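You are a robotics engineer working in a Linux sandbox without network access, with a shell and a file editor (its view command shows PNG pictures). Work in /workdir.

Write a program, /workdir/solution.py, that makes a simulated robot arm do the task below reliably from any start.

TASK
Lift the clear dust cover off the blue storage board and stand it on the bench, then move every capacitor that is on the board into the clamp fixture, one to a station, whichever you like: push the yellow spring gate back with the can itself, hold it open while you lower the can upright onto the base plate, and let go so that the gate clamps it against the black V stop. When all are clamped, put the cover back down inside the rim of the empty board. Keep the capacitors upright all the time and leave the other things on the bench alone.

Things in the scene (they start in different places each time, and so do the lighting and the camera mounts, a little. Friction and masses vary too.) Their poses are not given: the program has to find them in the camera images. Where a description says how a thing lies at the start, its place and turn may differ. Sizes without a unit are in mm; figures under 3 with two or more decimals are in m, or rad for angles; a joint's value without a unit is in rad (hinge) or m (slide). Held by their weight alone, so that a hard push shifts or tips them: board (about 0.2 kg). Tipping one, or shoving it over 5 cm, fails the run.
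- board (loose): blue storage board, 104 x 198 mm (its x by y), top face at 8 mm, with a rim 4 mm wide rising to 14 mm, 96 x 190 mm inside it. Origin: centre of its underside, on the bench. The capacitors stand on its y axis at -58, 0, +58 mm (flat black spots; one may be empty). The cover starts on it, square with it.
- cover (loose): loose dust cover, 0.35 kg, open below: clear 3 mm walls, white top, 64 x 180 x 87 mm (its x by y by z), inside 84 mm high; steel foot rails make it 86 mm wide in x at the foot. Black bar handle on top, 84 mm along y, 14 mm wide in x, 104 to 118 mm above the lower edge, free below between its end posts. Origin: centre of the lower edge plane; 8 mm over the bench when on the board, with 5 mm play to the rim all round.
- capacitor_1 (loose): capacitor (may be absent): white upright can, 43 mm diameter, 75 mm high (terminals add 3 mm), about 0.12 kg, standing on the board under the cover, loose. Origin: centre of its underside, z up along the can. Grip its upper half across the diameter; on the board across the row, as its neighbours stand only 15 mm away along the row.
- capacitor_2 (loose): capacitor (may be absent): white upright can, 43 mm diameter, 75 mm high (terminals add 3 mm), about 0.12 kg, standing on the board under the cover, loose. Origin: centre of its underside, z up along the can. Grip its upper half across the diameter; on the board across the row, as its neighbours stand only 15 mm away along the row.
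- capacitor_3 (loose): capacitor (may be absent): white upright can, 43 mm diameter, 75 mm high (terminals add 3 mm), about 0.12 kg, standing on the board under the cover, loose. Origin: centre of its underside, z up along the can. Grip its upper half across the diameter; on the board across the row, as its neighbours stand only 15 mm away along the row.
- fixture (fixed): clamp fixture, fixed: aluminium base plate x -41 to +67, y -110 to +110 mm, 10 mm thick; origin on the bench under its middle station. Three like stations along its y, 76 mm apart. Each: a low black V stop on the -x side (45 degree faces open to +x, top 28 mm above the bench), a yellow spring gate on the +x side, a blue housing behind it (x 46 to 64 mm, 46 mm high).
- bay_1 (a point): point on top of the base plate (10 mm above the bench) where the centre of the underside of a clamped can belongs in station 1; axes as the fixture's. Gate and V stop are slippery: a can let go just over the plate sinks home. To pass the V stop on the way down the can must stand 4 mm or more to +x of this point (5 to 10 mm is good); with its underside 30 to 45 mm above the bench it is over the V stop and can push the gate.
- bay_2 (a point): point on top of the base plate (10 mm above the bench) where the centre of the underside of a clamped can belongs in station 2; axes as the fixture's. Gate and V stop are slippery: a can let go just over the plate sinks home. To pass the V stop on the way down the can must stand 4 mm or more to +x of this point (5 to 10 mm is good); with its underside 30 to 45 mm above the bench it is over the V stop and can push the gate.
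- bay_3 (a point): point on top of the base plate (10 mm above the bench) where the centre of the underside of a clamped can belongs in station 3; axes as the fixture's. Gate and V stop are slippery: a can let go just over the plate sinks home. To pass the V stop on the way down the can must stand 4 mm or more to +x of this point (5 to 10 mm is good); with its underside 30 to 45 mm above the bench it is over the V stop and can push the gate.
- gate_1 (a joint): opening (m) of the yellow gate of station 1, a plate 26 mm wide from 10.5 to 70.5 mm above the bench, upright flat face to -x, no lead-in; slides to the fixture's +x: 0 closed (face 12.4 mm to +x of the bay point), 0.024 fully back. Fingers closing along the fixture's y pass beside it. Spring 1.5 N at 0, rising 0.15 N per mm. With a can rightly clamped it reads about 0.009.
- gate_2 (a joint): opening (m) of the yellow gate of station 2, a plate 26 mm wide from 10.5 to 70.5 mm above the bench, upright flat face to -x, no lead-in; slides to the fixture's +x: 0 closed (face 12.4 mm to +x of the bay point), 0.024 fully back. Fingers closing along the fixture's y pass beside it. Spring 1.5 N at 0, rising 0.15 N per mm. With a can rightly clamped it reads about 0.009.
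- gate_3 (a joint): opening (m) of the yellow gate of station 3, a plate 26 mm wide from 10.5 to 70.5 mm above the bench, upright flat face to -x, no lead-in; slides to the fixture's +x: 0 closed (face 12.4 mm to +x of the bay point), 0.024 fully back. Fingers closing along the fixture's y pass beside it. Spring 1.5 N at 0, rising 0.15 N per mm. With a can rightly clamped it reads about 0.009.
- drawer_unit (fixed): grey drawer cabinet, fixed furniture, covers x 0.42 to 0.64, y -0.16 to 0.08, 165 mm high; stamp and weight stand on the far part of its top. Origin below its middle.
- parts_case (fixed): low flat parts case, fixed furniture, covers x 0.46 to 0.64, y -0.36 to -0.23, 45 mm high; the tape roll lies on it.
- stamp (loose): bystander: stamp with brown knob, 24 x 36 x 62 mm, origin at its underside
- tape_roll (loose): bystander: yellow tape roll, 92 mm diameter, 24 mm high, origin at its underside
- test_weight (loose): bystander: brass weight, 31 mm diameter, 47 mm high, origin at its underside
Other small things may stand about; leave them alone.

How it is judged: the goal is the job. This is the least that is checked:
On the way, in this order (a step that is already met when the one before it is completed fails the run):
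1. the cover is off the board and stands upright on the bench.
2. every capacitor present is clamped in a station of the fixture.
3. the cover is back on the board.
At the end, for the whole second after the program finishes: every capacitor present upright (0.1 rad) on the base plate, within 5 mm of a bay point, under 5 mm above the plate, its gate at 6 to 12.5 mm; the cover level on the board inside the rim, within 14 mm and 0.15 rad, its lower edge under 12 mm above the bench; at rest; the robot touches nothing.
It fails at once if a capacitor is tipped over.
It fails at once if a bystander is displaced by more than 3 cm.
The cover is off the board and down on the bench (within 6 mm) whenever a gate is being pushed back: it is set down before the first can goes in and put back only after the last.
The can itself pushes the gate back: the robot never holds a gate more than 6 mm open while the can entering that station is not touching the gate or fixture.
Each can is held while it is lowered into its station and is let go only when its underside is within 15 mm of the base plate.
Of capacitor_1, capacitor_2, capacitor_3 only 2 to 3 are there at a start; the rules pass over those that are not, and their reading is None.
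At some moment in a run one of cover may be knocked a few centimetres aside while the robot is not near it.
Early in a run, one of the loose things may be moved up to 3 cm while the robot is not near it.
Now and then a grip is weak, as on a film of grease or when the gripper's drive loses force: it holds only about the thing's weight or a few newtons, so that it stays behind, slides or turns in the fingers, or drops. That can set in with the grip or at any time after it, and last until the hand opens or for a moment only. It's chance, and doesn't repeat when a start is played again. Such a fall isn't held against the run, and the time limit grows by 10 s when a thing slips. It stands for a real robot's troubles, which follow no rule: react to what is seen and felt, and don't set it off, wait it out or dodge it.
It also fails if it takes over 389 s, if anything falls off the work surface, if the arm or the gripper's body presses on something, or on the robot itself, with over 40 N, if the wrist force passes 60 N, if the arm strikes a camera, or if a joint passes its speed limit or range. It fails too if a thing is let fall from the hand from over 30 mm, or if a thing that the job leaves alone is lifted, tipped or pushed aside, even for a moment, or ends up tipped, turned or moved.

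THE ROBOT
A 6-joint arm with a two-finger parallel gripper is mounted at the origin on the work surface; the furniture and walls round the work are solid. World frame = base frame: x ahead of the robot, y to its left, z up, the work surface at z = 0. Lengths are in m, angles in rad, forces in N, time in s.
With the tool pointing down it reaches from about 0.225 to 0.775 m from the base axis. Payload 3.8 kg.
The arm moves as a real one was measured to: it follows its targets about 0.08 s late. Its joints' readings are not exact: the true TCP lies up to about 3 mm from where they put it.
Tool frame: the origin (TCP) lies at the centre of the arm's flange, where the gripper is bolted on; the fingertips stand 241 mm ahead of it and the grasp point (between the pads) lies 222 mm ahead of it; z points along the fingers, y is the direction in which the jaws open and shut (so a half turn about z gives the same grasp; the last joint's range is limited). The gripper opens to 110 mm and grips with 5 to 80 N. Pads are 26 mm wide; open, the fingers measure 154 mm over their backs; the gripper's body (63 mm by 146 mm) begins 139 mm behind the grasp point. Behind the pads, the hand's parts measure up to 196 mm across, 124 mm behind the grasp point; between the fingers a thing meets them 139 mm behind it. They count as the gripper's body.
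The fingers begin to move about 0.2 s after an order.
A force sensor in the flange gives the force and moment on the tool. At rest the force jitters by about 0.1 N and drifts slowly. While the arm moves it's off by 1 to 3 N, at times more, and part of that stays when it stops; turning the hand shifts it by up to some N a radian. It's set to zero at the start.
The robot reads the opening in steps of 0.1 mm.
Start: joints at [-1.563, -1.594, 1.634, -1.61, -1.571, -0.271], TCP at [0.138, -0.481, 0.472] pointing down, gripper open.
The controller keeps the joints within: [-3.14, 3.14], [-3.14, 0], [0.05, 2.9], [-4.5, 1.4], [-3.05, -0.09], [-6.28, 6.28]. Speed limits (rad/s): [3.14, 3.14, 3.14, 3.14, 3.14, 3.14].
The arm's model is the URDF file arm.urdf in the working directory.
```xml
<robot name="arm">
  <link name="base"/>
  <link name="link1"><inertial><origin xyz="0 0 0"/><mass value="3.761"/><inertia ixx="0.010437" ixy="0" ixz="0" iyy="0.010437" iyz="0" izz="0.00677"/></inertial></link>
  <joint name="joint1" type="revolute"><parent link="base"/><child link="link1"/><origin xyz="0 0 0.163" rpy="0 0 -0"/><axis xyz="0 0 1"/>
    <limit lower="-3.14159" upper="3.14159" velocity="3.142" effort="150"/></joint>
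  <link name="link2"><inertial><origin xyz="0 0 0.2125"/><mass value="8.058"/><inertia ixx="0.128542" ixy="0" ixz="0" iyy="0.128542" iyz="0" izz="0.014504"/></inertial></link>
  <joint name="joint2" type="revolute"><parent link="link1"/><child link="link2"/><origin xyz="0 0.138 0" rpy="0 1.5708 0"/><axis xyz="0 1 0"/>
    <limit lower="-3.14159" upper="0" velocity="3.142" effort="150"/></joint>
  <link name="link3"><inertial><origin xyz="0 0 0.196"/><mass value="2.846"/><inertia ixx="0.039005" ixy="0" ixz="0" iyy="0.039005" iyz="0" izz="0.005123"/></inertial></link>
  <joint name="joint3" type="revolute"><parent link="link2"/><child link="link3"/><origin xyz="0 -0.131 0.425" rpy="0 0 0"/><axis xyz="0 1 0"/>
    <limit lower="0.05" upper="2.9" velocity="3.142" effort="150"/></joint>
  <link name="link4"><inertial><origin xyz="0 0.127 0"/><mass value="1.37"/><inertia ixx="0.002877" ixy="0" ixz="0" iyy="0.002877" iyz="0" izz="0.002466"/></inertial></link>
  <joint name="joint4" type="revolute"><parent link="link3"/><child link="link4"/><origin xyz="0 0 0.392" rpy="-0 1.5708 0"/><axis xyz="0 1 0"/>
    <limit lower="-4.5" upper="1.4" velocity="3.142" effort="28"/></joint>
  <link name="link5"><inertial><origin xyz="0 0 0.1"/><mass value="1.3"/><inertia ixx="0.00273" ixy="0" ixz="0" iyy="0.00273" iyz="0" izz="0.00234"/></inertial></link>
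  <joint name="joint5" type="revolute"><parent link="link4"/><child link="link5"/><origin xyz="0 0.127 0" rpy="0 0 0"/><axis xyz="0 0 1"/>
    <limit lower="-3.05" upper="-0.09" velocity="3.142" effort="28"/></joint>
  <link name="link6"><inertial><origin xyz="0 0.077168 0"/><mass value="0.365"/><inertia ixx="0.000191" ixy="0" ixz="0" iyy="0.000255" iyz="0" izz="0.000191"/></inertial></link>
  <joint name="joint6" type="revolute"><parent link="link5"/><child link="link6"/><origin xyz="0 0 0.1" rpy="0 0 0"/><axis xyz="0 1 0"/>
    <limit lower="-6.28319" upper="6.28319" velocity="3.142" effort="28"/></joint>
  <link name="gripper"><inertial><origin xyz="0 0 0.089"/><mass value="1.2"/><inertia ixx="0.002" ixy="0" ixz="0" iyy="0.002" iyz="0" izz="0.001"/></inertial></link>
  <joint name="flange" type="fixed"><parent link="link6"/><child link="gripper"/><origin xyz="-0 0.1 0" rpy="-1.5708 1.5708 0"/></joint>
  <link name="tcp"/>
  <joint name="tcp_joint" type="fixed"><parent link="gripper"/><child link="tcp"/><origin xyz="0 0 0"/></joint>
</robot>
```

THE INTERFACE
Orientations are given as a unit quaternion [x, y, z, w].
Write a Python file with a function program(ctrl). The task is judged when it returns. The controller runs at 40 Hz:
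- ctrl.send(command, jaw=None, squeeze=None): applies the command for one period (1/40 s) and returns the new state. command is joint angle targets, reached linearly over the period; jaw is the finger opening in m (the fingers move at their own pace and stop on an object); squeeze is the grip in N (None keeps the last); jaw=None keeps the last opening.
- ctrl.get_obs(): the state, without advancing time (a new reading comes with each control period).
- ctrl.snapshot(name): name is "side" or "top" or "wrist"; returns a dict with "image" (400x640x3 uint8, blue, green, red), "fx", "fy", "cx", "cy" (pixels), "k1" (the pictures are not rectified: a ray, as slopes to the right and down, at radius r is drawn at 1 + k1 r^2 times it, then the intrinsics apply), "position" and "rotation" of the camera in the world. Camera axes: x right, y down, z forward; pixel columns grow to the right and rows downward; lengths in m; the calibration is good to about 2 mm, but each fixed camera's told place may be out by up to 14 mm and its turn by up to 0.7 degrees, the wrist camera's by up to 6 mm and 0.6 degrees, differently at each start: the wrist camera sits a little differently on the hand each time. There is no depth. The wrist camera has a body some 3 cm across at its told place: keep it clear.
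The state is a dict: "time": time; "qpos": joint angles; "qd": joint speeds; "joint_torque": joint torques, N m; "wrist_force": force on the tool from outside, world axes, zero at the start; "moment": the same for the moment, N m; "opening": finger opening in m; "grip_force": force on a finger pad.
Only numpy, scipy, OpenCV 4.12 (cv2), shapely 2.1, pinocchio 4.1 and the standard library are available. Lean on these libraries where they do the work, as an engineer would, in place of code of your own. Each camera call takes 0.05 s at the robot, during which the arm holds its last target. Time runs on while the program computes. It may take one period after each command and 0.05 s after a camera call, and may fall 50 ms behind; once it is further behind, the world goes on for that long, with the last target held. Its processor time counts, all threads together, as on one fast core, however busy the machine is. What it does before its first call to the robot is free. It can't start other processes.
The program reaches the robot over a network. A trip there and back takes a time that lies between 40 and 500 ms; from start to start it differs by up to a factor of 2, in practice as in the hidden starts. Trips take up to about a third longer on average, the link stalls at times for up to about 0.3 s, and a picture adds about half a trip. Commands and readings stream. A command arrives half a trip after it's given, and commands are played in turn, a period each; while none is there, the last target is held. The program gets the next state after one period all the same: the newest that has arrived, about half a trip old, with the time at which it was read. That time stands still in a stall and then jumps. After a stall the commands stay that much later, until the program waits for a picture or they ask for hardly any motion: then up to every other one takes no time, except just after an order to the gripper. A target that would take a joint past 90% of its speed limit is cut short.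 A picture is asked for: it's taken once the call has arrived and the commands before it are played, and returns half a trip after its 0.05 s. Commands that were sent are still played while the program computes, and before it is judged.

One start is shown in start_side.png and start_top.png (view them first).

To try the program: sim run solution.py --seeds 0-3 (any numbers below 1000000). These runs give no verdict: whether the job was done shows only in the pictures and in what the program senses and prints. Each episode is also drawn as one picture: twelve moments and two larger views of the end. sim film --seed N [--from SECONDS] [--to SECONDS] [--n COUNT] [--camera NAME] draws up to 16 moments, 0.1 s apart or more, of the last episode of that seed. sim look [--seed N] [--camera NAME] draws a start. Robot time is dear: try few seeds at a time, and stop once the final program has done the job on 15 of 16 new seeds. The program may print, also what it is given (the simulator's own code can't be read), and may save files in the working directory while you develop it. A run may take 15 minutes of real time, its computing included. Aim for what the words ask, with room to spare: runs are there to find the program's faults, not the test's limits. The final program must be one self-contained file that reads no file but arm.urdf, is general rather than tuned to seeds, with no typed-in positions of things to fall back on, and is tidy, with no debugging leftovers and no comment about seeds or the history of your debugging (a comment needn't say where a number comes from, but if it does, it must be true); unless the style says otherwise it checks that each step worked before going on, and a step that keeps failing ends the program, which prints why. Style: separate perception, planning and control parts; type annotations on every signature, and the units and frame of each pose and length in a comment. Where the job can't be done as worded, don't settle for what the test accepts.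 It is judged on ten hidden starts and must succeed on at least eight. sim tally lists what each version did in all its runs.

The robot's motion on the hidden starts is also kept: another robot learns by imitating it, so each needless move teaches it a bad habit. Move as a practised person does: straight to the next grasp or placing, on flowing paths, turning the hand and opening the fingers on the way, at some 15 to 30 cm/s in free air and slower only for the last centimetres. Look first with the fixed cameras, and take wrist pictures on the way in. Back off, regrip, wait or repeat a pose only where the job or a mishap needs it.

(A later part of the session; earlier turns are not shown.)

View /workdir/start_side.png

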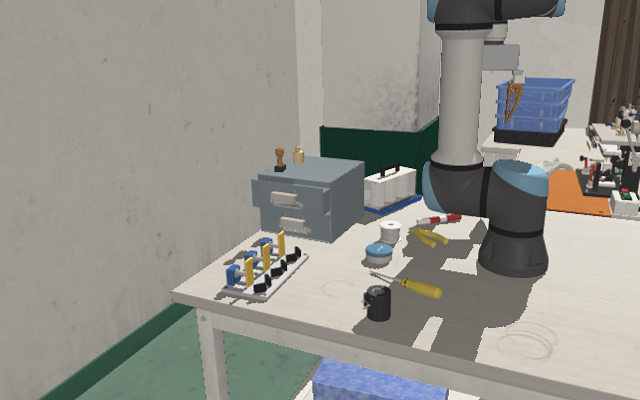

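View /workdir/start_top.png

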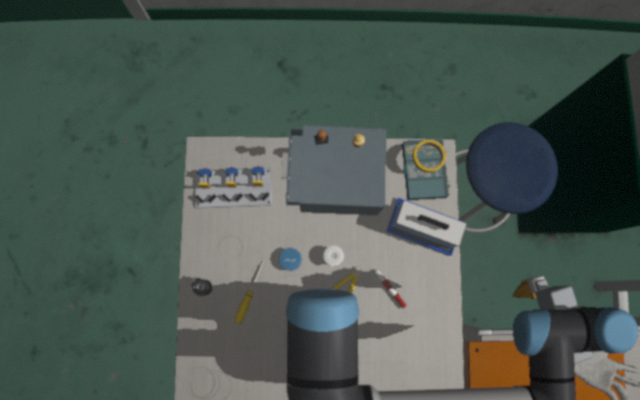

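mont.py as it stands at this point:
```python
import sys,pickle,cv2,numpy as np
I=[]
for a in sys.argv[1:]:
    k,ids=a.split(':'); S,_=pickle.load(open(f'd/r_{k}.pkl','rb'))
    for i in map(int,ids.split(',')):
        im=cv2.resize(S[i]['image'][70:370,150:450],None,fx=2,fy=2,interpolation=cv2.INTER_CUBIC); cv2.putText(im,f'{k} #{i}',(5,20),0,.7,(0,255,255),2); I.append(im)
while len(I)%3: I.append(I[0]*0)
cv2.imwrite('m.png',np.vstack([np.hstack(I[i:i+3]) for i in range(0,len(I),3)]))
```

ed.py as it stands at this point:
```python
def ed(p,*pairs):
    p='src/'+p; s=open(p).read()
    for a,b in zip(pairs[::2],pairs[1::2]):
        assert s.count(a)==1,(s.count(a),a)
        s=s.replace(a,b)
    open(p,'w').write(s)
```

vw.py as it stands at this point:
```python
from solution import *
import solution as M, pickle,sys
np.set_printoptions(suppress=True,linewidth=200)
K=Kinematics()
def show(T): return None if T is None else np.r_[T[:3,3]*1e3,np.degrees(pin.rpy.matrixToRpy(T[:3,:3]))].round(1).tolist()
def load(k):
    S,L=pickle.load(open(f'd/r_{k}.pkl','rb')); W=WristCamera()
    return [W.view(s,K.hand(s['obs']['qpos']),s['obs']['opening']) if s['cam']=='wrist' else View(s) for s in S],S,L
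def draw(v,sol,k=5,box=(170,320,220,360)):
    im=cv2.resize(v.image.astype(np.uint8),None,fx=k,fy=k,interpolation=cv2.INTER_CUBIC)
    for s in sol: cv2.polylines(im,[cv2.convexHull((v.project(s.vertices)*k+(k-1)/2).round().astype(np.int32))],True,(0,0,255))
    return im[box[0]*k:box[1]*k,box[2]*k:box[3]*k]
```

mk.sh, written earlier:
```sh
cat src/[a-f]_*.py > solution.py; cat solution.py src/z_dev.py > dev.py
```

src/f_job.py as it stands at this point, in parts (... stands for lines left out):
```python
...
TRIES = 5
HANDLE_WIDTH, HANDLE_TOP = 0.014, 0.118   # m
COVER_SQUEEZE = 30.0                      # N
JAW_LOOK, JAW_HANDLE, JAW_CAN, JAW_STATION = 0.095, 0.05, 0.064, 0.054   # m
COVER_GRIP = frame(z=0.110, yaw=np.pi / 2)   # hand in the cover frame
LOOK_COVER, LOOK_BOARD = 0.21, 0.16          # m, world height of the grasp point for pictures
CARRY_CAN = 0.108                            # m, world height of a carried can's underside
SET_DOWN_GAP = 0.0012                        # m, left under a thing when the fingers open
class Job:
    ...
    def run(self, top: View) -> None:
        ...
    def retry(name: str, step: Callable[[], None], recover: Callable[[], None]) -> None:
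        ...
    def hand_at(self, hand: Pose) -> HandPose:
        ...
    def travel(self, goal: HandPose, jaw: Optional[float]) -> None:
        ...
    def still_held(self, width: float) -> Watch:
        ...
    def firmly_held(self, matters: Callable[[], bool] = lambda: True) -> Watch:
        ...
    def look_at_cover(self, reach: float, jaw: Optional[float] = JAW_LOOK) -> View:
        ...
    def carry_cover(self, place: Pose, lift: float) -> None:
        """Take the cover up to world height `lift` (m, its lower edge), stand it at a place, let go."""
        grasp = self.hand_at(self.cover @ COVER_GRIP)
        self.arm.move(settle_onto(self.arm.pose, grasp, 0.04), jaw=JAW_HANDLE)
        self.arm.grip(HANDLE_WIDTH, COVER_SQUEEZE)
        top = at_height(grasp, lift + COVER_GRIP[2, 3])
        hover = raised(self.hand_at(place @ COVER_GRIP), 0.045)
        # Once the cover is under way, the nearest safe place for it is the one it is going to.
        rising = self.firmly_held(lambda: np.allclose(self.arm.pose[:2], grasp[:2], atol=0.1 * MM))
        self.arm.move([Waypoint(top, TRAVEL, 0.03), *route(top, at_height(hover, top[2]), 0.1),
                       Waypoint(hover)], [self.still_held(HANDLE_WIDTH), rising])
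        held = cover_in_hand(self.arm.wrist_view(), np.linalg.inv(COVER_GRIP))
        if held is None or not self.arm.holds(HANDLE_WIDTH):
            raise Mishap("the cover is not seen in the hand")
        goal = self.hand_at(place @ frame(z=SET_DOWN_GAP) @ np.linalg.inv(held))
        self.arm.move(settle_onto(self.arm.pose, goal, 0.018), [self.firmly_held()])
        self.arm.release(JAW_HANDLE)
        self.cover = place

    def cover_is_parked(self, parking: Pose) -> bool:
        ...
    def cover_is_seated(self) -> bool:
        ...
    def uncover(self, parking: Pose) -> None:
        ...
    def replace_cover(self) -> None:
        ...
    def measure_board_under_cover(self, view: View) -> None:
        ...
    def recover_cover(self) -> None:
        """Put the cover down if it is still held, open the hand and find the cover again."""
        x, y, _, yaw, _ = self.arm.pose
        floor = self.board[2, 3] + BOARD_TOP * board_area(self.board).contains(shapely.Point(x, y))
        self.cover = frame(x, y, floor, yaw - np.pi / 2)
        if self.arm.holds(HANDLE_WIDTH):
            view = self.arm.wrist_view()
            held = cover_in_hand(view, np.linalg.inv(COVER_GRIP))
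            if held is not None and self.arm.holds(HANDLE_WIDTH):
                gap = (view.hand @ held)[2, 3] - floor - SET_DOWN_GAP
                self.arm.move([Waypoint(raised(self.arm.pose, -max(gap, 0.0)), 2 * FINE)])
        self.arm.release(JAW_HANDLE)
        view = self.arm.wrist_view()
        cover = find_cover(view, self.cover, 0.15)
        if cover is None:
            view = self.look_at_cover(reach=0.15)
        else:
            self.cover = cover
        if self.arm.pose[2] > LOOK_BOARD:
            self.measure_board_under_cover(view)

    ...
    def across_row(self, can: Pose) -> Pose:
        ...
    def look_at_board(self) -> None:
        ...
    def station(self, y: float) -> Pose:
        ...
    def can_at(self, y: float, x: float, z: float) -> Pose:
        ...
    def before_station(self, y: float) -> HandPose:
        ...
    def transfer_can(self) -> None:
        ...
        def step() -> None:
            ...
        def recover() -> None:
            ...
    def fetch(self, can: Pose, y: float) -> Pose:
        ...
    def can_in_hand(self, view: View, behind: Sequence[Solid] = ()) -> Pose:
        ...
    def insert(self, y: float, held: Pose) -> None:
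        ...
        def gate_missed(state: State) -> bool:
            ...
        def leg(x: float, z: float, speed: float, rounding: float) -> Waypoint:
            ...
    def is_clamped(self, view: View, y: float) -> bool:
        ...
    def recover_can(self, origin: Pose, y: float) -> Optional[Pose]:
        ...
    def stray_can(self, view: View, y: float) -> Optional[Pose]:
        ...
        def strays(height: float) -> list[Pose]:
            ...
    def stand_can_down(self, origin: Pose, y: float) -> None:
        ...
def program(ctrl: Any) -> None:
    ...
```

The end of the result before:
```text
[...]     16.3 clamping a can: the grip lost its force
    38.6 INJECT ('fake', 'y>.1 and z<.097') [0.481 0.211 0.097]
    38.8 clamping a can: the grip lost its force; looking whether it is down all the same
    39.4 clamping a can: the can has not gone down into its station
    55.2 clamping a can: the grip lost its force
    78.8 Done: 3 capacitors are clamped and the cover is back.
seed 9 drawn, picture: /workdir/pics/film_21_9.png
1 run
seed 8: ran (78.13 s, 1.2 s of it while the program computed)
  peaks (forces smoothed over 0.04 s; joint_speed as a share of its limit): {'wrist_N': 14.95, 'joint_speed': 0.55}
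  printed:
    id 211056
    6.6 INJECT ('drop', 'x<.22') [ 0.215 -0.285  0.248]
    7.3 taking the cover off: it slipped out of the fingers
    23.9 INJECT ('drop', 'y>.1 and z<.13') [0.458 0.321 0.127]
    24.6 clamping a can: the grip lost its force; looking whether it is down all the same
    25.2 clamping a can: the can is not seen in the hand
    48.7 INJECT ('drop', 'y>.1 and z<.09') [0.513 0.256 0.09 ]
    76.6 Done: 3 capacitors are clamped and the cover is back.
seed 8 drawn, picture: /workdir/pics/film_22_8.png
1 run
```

```bash
cd /workdir; cut -c1-150 d/l_211056.txt; sed -n 6,34p d/l_215027.txt | cut -c1-150; python3 mont.py 211056:2,3,8,9,10,11
```

View /workdir/m.png

```text
   0.3 #0 survey [[372.0, -284.0, 0.0, 0.0, 0.0, -28.1], [504.0, 248.0, 0.0, 0.0, -0.0, 8.0]] [] 0.42s
   3.2 #1 find_cover [371.8, -280.3, 6.9, -0.1, -0.0, -25.7] [0.92, 0.93] 0.04s
   3.2 #1 parking_place [100.0, -288.0, -1.1, 0.0, 0.0, -115.7] [] 0.05s
   7.3 #1 >>> taking the cover off: it slipped out of the fingers
   8.3 #2 find_cover [151.1, -284.0, -3.9, -2.1, -0.1, -89.7] [0.8, 0.86] 0.10s
  12.9 #3 cover_in_hand [4.8, 0.2, -108.1, 2.6, 0.1, -89.9] [0.93] 0.04s
  14.6 #4 find_cover [100.1, -287.6, -1.5, 0.4, 0.1, -115.5] [0.75, 0.84] 0.06s
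  17.5 #5 find_board [372.0, -280.6, -1.1, 0.0, 0.0, -25.9] [0.99, 0.99] 0.06s
  17.5 #5 standing_cans [[26.3, 53.2], [-26.4, -51.8], [0.5, -0.6]] [0.73, 0.91, 0.96] 0.08s
  23.7 #6 leaning_can [0.6, -0.1, -57.0, 0.0, 0.0, 0.0] [0.94] 0.02s
  23.7 #6 find_fixture [505.1, 255.2, 0.8, 0.0, -0.0, 7.8] [0.91] 0.05s
  24.6 #6 >>> clamping a can: the grip lost its force; looking whether it is down all the same
  25.2 #7 gate_opening -0.1 [0.81, 0.0, 0.0] 0.01s
  25.2 #7 leaning_can None [0.12, 0.16, 0.2, 0.22, 0.19, 0.18] 0.21s
  25.2 #7 >>> clamping a can: the can is not seen in the hand
  27.4 #8 leaning_can [9.6, -0.3, -70.6, -0.0, 0.8, 0.0] [0.37, 0.64, 0.53, 0.46, 0.43, 0.37] 0.21s
  29.1 #9 standing_cans [] [] 0.01s
  29.1 #9 standing_cans [[-5.4, -2.0]] [0.41] 0.11s
  29.1 #9 standing_cans [[-10.3, -1.8]] [0.84] 0.10s
  32.9 #10 leaning_can [0.4, -0.1, -57.0, 0.0, -0.0, 0.0] [0.87] 0.02s
  32.9 #10 find_fixture [505.0, 255.3, 1.0, 0.0, -0.0, 7.8] [0.9] 0.04s
  35.5 #11 gate_opening 12.3 [0.0, 0.66, 0.61] 0.02s
  35.5 #11 leaning_can [0.4, -0.1, -57.0, 0.0, -0.0, 0.0] [0.93] 0.02s
  36.4 #12 standing_cans [[-0.3, 0.7]] [0.75] 0.02s
  36.4 #12 gate_opening 9.1 [0.0, 0.68, 0.0] 0.01s
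  41.1 #13 find_board [372.1, -280.2, -1.1, 0.0, 0.0, -25.8] [0.99, 0.99] 0.02s
  41.1 #13 standing_cans [[-26.4, -52.1], [26.2, 52.8]] [1.0, 0.72] 0.04s
  47.1 #14 leaning_can [0.7, -0.1, -57.0, 0.0, -0.0, 0.0] [0.81] 0.03s
  47.1 #14 find_fixture [505.2, 254.9, 0.5, 0.0, -0.0, 7.8] [0.9] 0.07s
  49.8 #15 gate_opening 8.9 [0.0, 0.73, 0.0] 0.01s
  49.8 #15 leaning_can [4.9, -0.1, -62.2, 0.0, 0.5, 0.0] [0.48, 0.92, 0.62, 0.42, 0.65, 0.4] 0.19s
  50.9 #16 standing_cans [[-0.5, 0.8]] [0.77] 0.02s
  50.9 #16 gate_opening 9.1 [0.0, 0.59, 0.0] 0.00s
  55.2 #17 find_board [372.3, -280.6, -1.1, 0.0, 0.0, -25.9] [0.99, 0.99] 0.04s
  55.2 #17 standing_cans [[26.3, 53.2]] [0.98] 0.04s
  61.6 #18 leaning_can [0.4, -0.0, -76.0, -0.0, -0.0, 0.0] [0.82] 0.02s
  61.6 #18 find_fixture [505.4, 254.3, 0.2, 0.0, -0.0, 7.8] [0.89] 0.02s
  64.1 #19 gate_opening 11.6 [0.0, 1.0, 0.0] 0.00s
  64.1 #19 leaning_can [0.1, 0.0, -76.0, 0.0, 0.0, 0.0] [0.95] 0.01s
  65.0 #20 standing_cans [[-1.4, -1.7]] [0.7] 0.03s
  65.0 #20 gate_opening 8.7 [0.0, 0.8, 0.0] 0.01s
  69.1 #21 find_cover [113.0, -262.5, -3.2, 0.9, -0.8, -119.7] [0.9, 0.87] 0.07s
  74.0 #22 cover_in_hand [-0.2, 0.3, -108.1, -0.2, 0.2, -90.0] [0.81] 0.03s
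  76.6 #23 find_cover [371.5, -281.3, 7.2, -0.0, -0.0, -25.9] [0.82, 0.93] 0.03s
  76.6 #23 find_board [371.8, -280.8, -1.1, 0.0, 0.0, -25.9] [0.98, 0.98] 0.02s
  76.6 #23 >>> Done: 3 capacitors are clamped and the cover is back.
  12.8 #4 find_board [387.8, -258.0, 0.1, 0.0, 0.0, -13.7] [0.93, 0.93] 0.05s
  12.8 #4 standing_cans [[12.6, 57.6], [-14.2, -54.4], [-1.4, 3.0]] [0.88, 0.94, 0.98] 0.08s
  16.3 #4 >>> clamping a can: the grip lost its force
  18.5 #5 leaning_can [0.7, 0.1, -57.0, 0.0, 0.0, 0.0] [0.67] 0.04s
  20.2 #6 standing_cans [] [] 0.01s
  20.2 #6 standing_cans [[3.1, 0.5]] [0.34] 0.11s
  20.2 #6 standing_cans [[-0.3, 0.5]] [0.66] 0.12s
  24.4 #7 leaning_can [-0.1, 0.1, -57.0, 0.0, -0.0, 0.0] [0.86] 0.04s
  24.4 #7 find_fixture [493.8, 212.1, 2.6, 0.0, -0.0, 4.3] [0.8] 0.07s
  27.0 #8 gate_opening 12.4 [0.0, 0.62, 0.6] 0.03s
  27.0 #8 leaning_can [-0.1, 0.1, -57.0, 0.0, 0.0, 0.0] [0.92] 0.02s
  28.0 #9 standing_cans [[-0.6, 0.9]] [0.52] 0.03s
  28.0 #9 gate_opening 9.0 [0.0, 0.67, 0.0] 0.02s
  32.2 #10 find_board [388.0, -257.9, 0.1, 0.0, 0.0, -13.7] [0.92, 0.92] 0.04s
  32.2 #10 standing_cans [[12.5, 57.4], [-14.4, -54.8]] [0.96, 0.91] 0.05s
  37.9 #11 leaning_can [0.7, 0.2, -57.0, 0.0, 0.0, 0.0] [0.93] 0.02s
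  37.9 #11 find_fixture [494.0, 211.6, 2.2, 0.0, -0.0, 4.4] [0.74] 0.03s
  38.8 #11 >>> clamping a can: the grip lost its force; looking whether it is down all the same
  39.4 #12 gate_opening 0.0 [0.8, 0.0, 0.0] 0.02s
  39.4 #12 leaning_can [0.7, 0.2, -57.0, 0.0, 0.0, 0.0] [0.91] 0.02s
  39.4 #12 >>> clamping a can: the can has not gone down into its station
  41.2 #13 leaning_can [0.7, 0.2, -57.0, 0.0, -0.0, 0.0] [0.89] 0.03s
  42.9 #14 standing_cans [] [] 0.02s
  42.9 #14 standing_cans [[4.3, 0.2], [70.8, 85.8]] [0.39, 0.8] 0.14s
  42.9 #14 standing_cans [[-0.6, 0.2], [71.1, 88.9]] [0.8, 0.35] 0.13s
  45.4 #15 leaning_can [0.0, 0.1, -57.0, 0.0, -0.0, 0.0] [0.86] 0.02s
  45.4 #15 find_fixture [494.0, 211.6, 2.1, 0.0, -0.0, 4.4] [0.76] 0.04s
  48.0 #16 gate_opening 12.3 [0.0, 0.42, 0.45] 0.02s
  48.0 #16 leaning_can [-0.1, 0.1, -57.0, 0.0, 0.0, 0.0] [0.87] 0.03s
```

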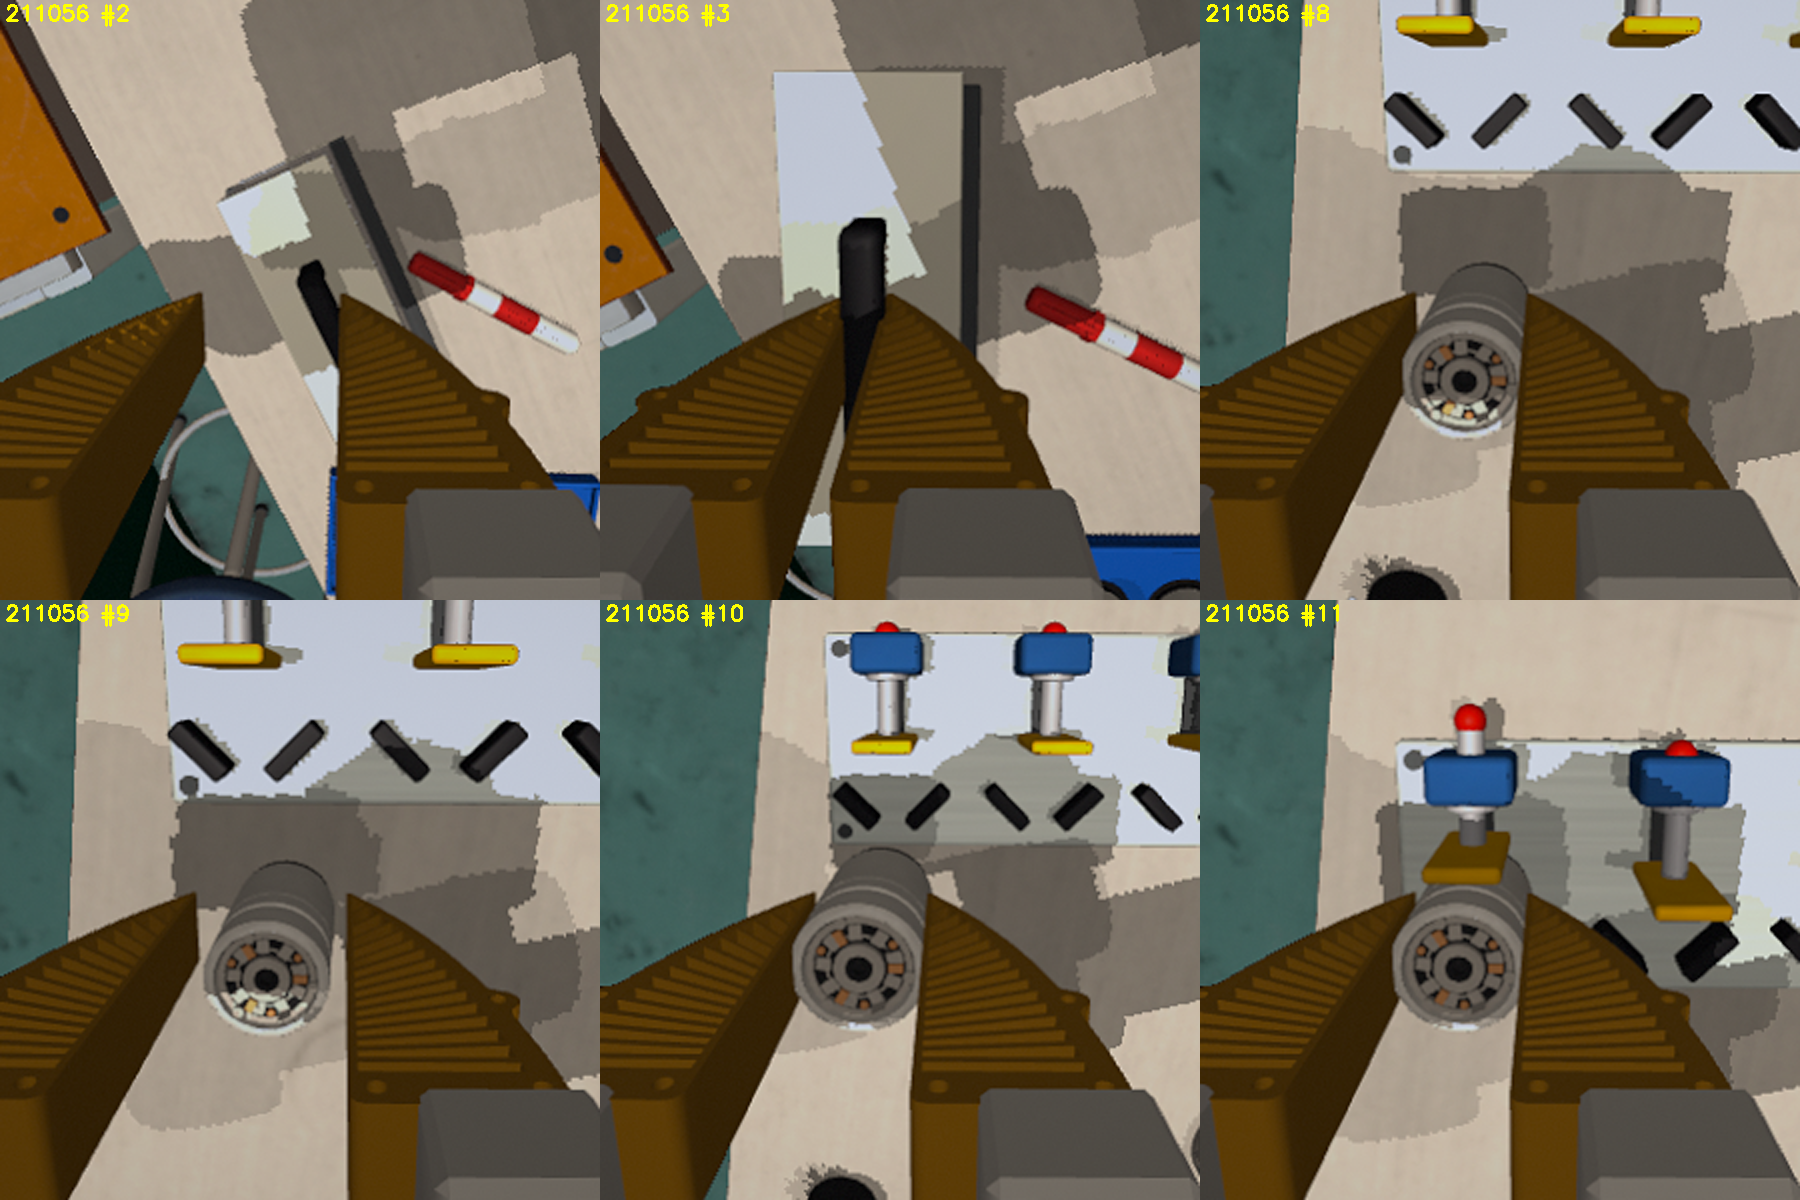

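```bash
cd /workdir; python3 - <<'E'
from ed import ed
ed('f_job.py','''        grasp = self.hand_at(self.cover @ COVER_GRIP)
''','''        cover = self.cover
        if tilt_of(cover) < 0.05:
            cover = frame(*cover[:2, 3], max(cover[2, 3], self.board[2, 3]), yaw_of(cover))
        grasp = self.hand_at(cover @ COVER_GRIP)
''','''        self.arm.release(JAW_HANDLE)
        view = self.arm.wrist_view()
        cover = find_cover(view, self.cover, 0.15)''','''        self.arm.release(JAW_LOOK if self.arm.pose[2] > LOOK_BOARD else JAW_HANDLE)
        view = self.arm.wrist_view()
        cover = find_cover(view, self.cover, 0.15)''')
E
sh mk.sh
(cat dev.py; echo "INJECT={2:('drop','y>-.05'),4:('drop','y>.15')}") > inj1.py
sim run inj1.py --seeds 6,7
```

```text
seed 6: ran (41.6 s, 1.09 s of it while the program computed)
  peaks (forces smoothed over 0.04 s; joint_speed as a share of its limit): {'wrist_N': 6.65, 'joint_speed': 0.48}
  printed:
    id 216604
    14.6 clamping a can: the grip lost its force
    35.0 INJECT ('drop', 'y>.15') [0.361 0.154 0.161]
    35.8 clamping a can: it slipped out of the fingers
    40.0 Stopped: the can that slipped is not to be found standing.
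seed 7: ran (22.07 s, 0.92 s of it while the program computed)
  peaks (forces smoothed over 0.04 s; joint_speed as a share of its limit): {'wrist_N': 6.11, 'joint_speed': 0.54}
  printed:
    id 230907
    15.9 INJECT ('drop', 'y>-.05') [ 0.35  -0.046  0.163]
    16.7 clamping a can: it slipped out of the fingers
    20.4 Stopped: the can that slipped is not to be found standing.
seed 6 drawn, picture: /workdir/pics/film_24_6.png
seed 7 drawn, picture: /workdir/pics/film_24_7.png
2 run
```

```bash
cd /workdir; python3 -c "
import pickle,cv2,numpy as np
I=[[s['image'] for s in pickle.load(open(f'd/r_{k}.pkl','rb'))[0][-3:]] for k in (216604,230907)]
E=[cv2.imread(f'pics/film_24_{k}.png')[675:] for k in (6,7)]
cv2.imwrite('m.png',np.vstack([np.hstack(r) for r in I]+[np.hstack([E[0][:,600:],E[1],np.zeros((E[0].shape[0],120,3),np.uint8)])]))"
```

View /workdir/m.png

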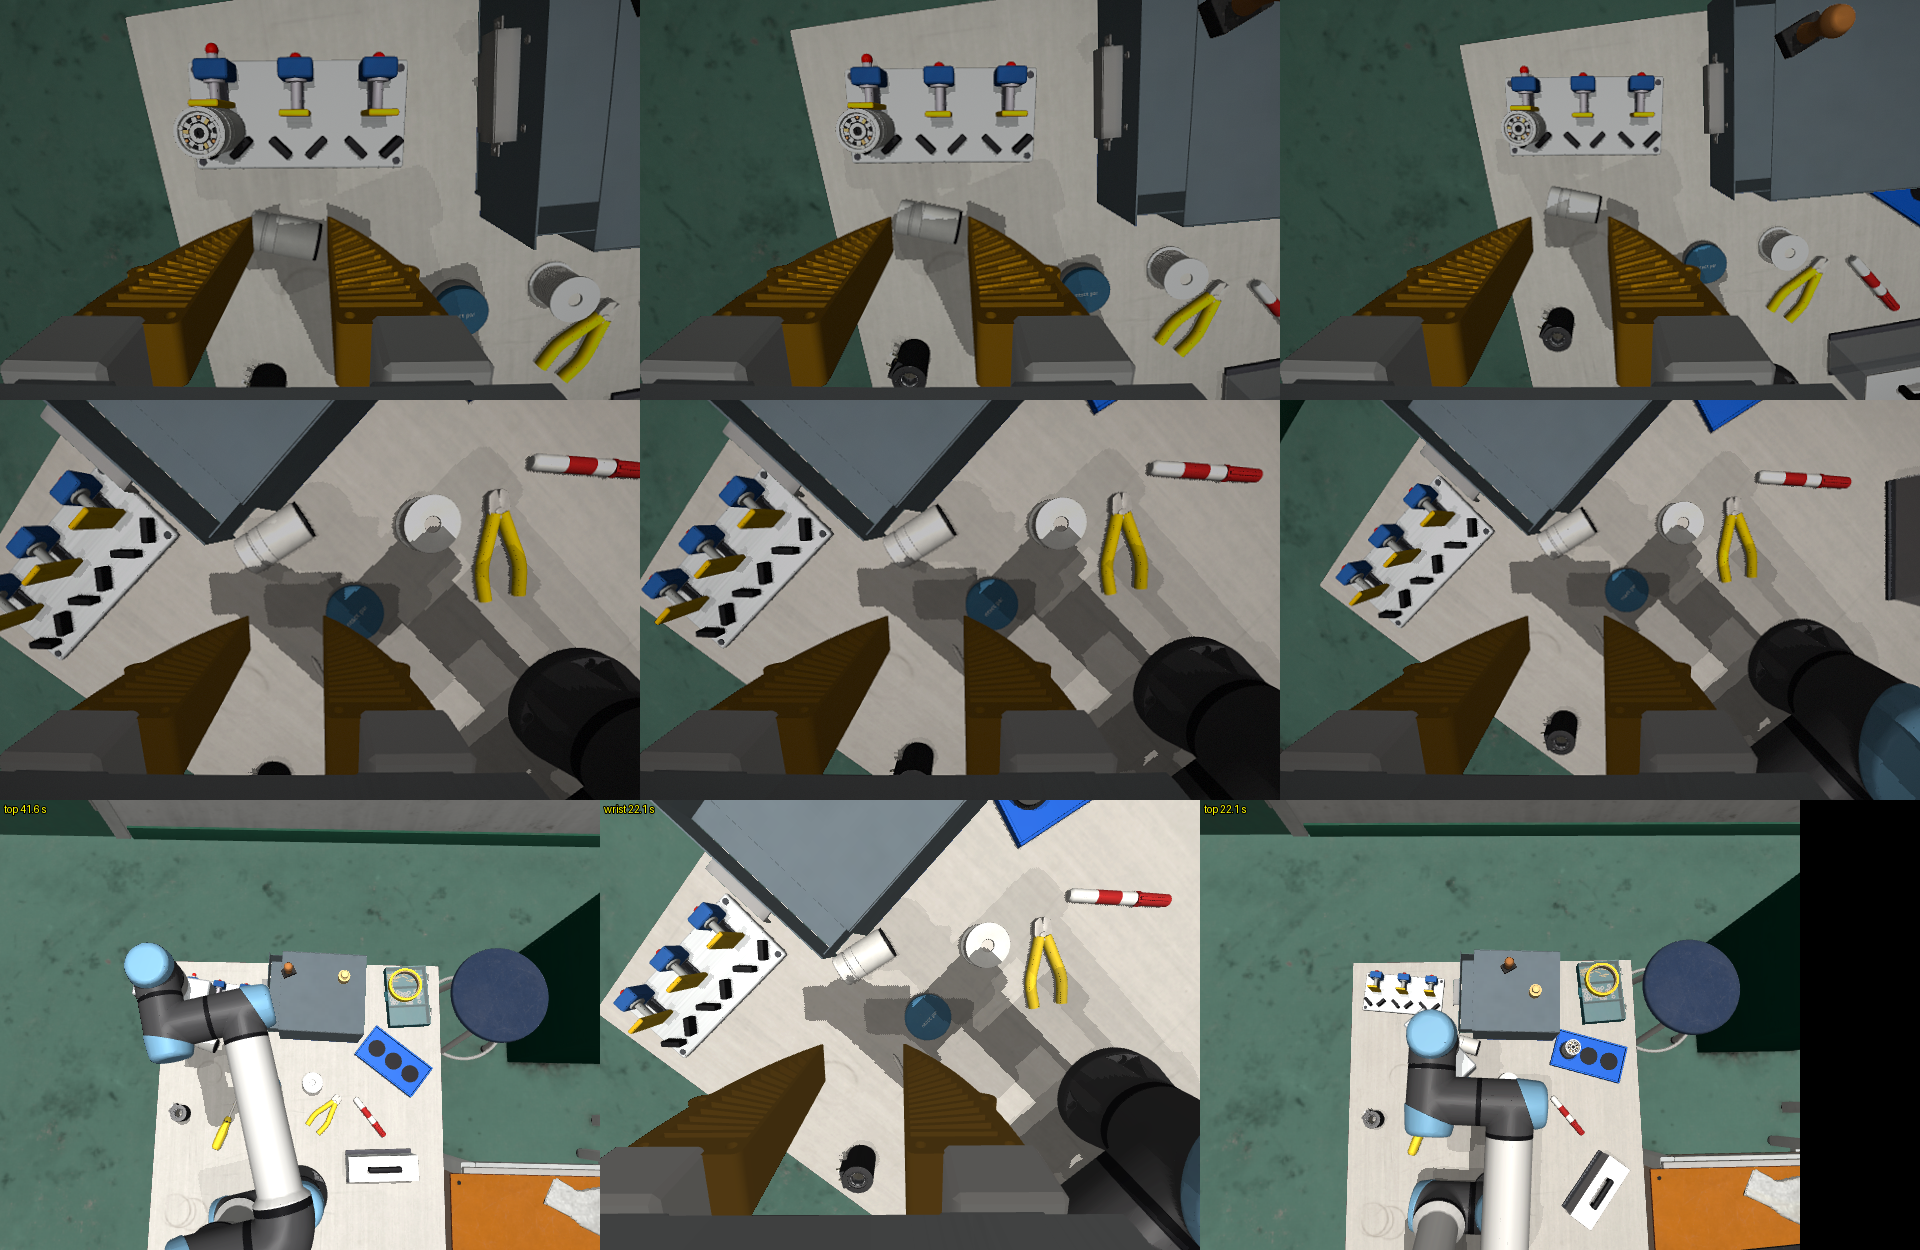

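```bash
cd /workdir; cat > scan.py <<'E'
from vw import *
import glob,os
for f in sorted(glob.glob('d/r_*.pkl'),key=os.path.getmtime)[-int(sys.argv[1]):]:
    S,L=pickle.load(open(f,'rb')); ev=[]; t0=None; n=0
    for q,j,o in L:
        if j==0: t0=None; peak=0; on=True; seen=False; n+=1
        elif j is not None: on=False
        if n and on:
            g=o['grip_force']
            if g>20 and t0 is None: t0=o['time']
            if t0 is not None and o['time']>t0+.06:
                peak=max(peak,g)
                if g<.9*min(peak,40) and not seen: seen=True; ev.append((n,round(o['time']-t0,2),round(g,1)))
    print(f,n,ev)
E
python3 scan.py 20; cat > sp.py <<'E'
from vw import *
S,L=pickle.load(open(f'd/r_{sys.argv[1]}.pkl','rb'))
t=np.array([o['time'] for q,j,o in L]); P=np.array([K.hand(o['qpos'])[:3,3] for q,j,o in L]); _,i=np.unique(t,return_index=True); t,P=t[i],P[i]
T=np.arange(t[0],t[-1],.05); P=np.c_[[np.interp(T,t,c) for c in P.T]].T; v=np.linalg.norm(np.gradient(P,.05,axis=0),axis=1)
im=np.full((1100,1900,3),255,np.uint8)
for y,c in ((v*1000,(0,0,200)),(P[:,2]*1000,(200,0,0))): cv2.polylines(im,[np.c_[T*1880/T[-1],380-y].astype(np.int32)],False,c)
for s in S: x=int(s['obs']['time']*1880/T[-1]); cv2.line(im,(x,380),(x,400),(0,150,0),2)
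cv2.line(im,(0,80),(1900,80),(200,200,200))
cv2.polylines(im,[np.c_[500-P[:,1]*1000,1080-P[:,0]*1000].astype(np.int32)],False,(0,0,0)); cv2.rectangle(im,(500-113,1080-640),(660,1080-410),(0,0,255))
cv2.polylines(im,[np.c_[1400-P[:,1]*1300,1080-P[:,2]*1300].astype(np.int32)],False,(0,0,0))
cv2.imwrite('m.png',im); print('still',(v<.005).mean())
E
python3 sp.py 235429
```

View /workdir/m.png

```text
d/r_224883.pkl 5 []
d/r_231598.pkl 6 [(1, 0.21, 26.6), (4, 0.21, 14.3)]
d/r_209552.pkl 5 [(1, 1.85, 26.9), (4, 0.9, 34.2)]
d/r_241716.pkl 7 [(1, 0.2, 33.3), (3, 0.19, 12.5)]
d/r_239203.pkl 5 [(2, 0.17, 15.3)]
d/r_212361.pkl 5 []
d/r_200548.pkl 5 []
d/r_235429.pkl 5 []
d/r_215027.pkl 8 [(2, 1.57, 8.4), (4, 4.69, 8.4), (6, 0.15, 34.9)]
d/r_211056.pkl 10 [(2, 0.27, 0.0), (5, 0.23, 3.0), (8, 0.26, 0.0)]
d/r_230907.pkl 3 [(3, 0.29, 0.0)]
d/r_216604.pkl 5 [(2, 0.18, 18.9), (5, 0.31, 0.0)]
still 0.22848200312989045
```

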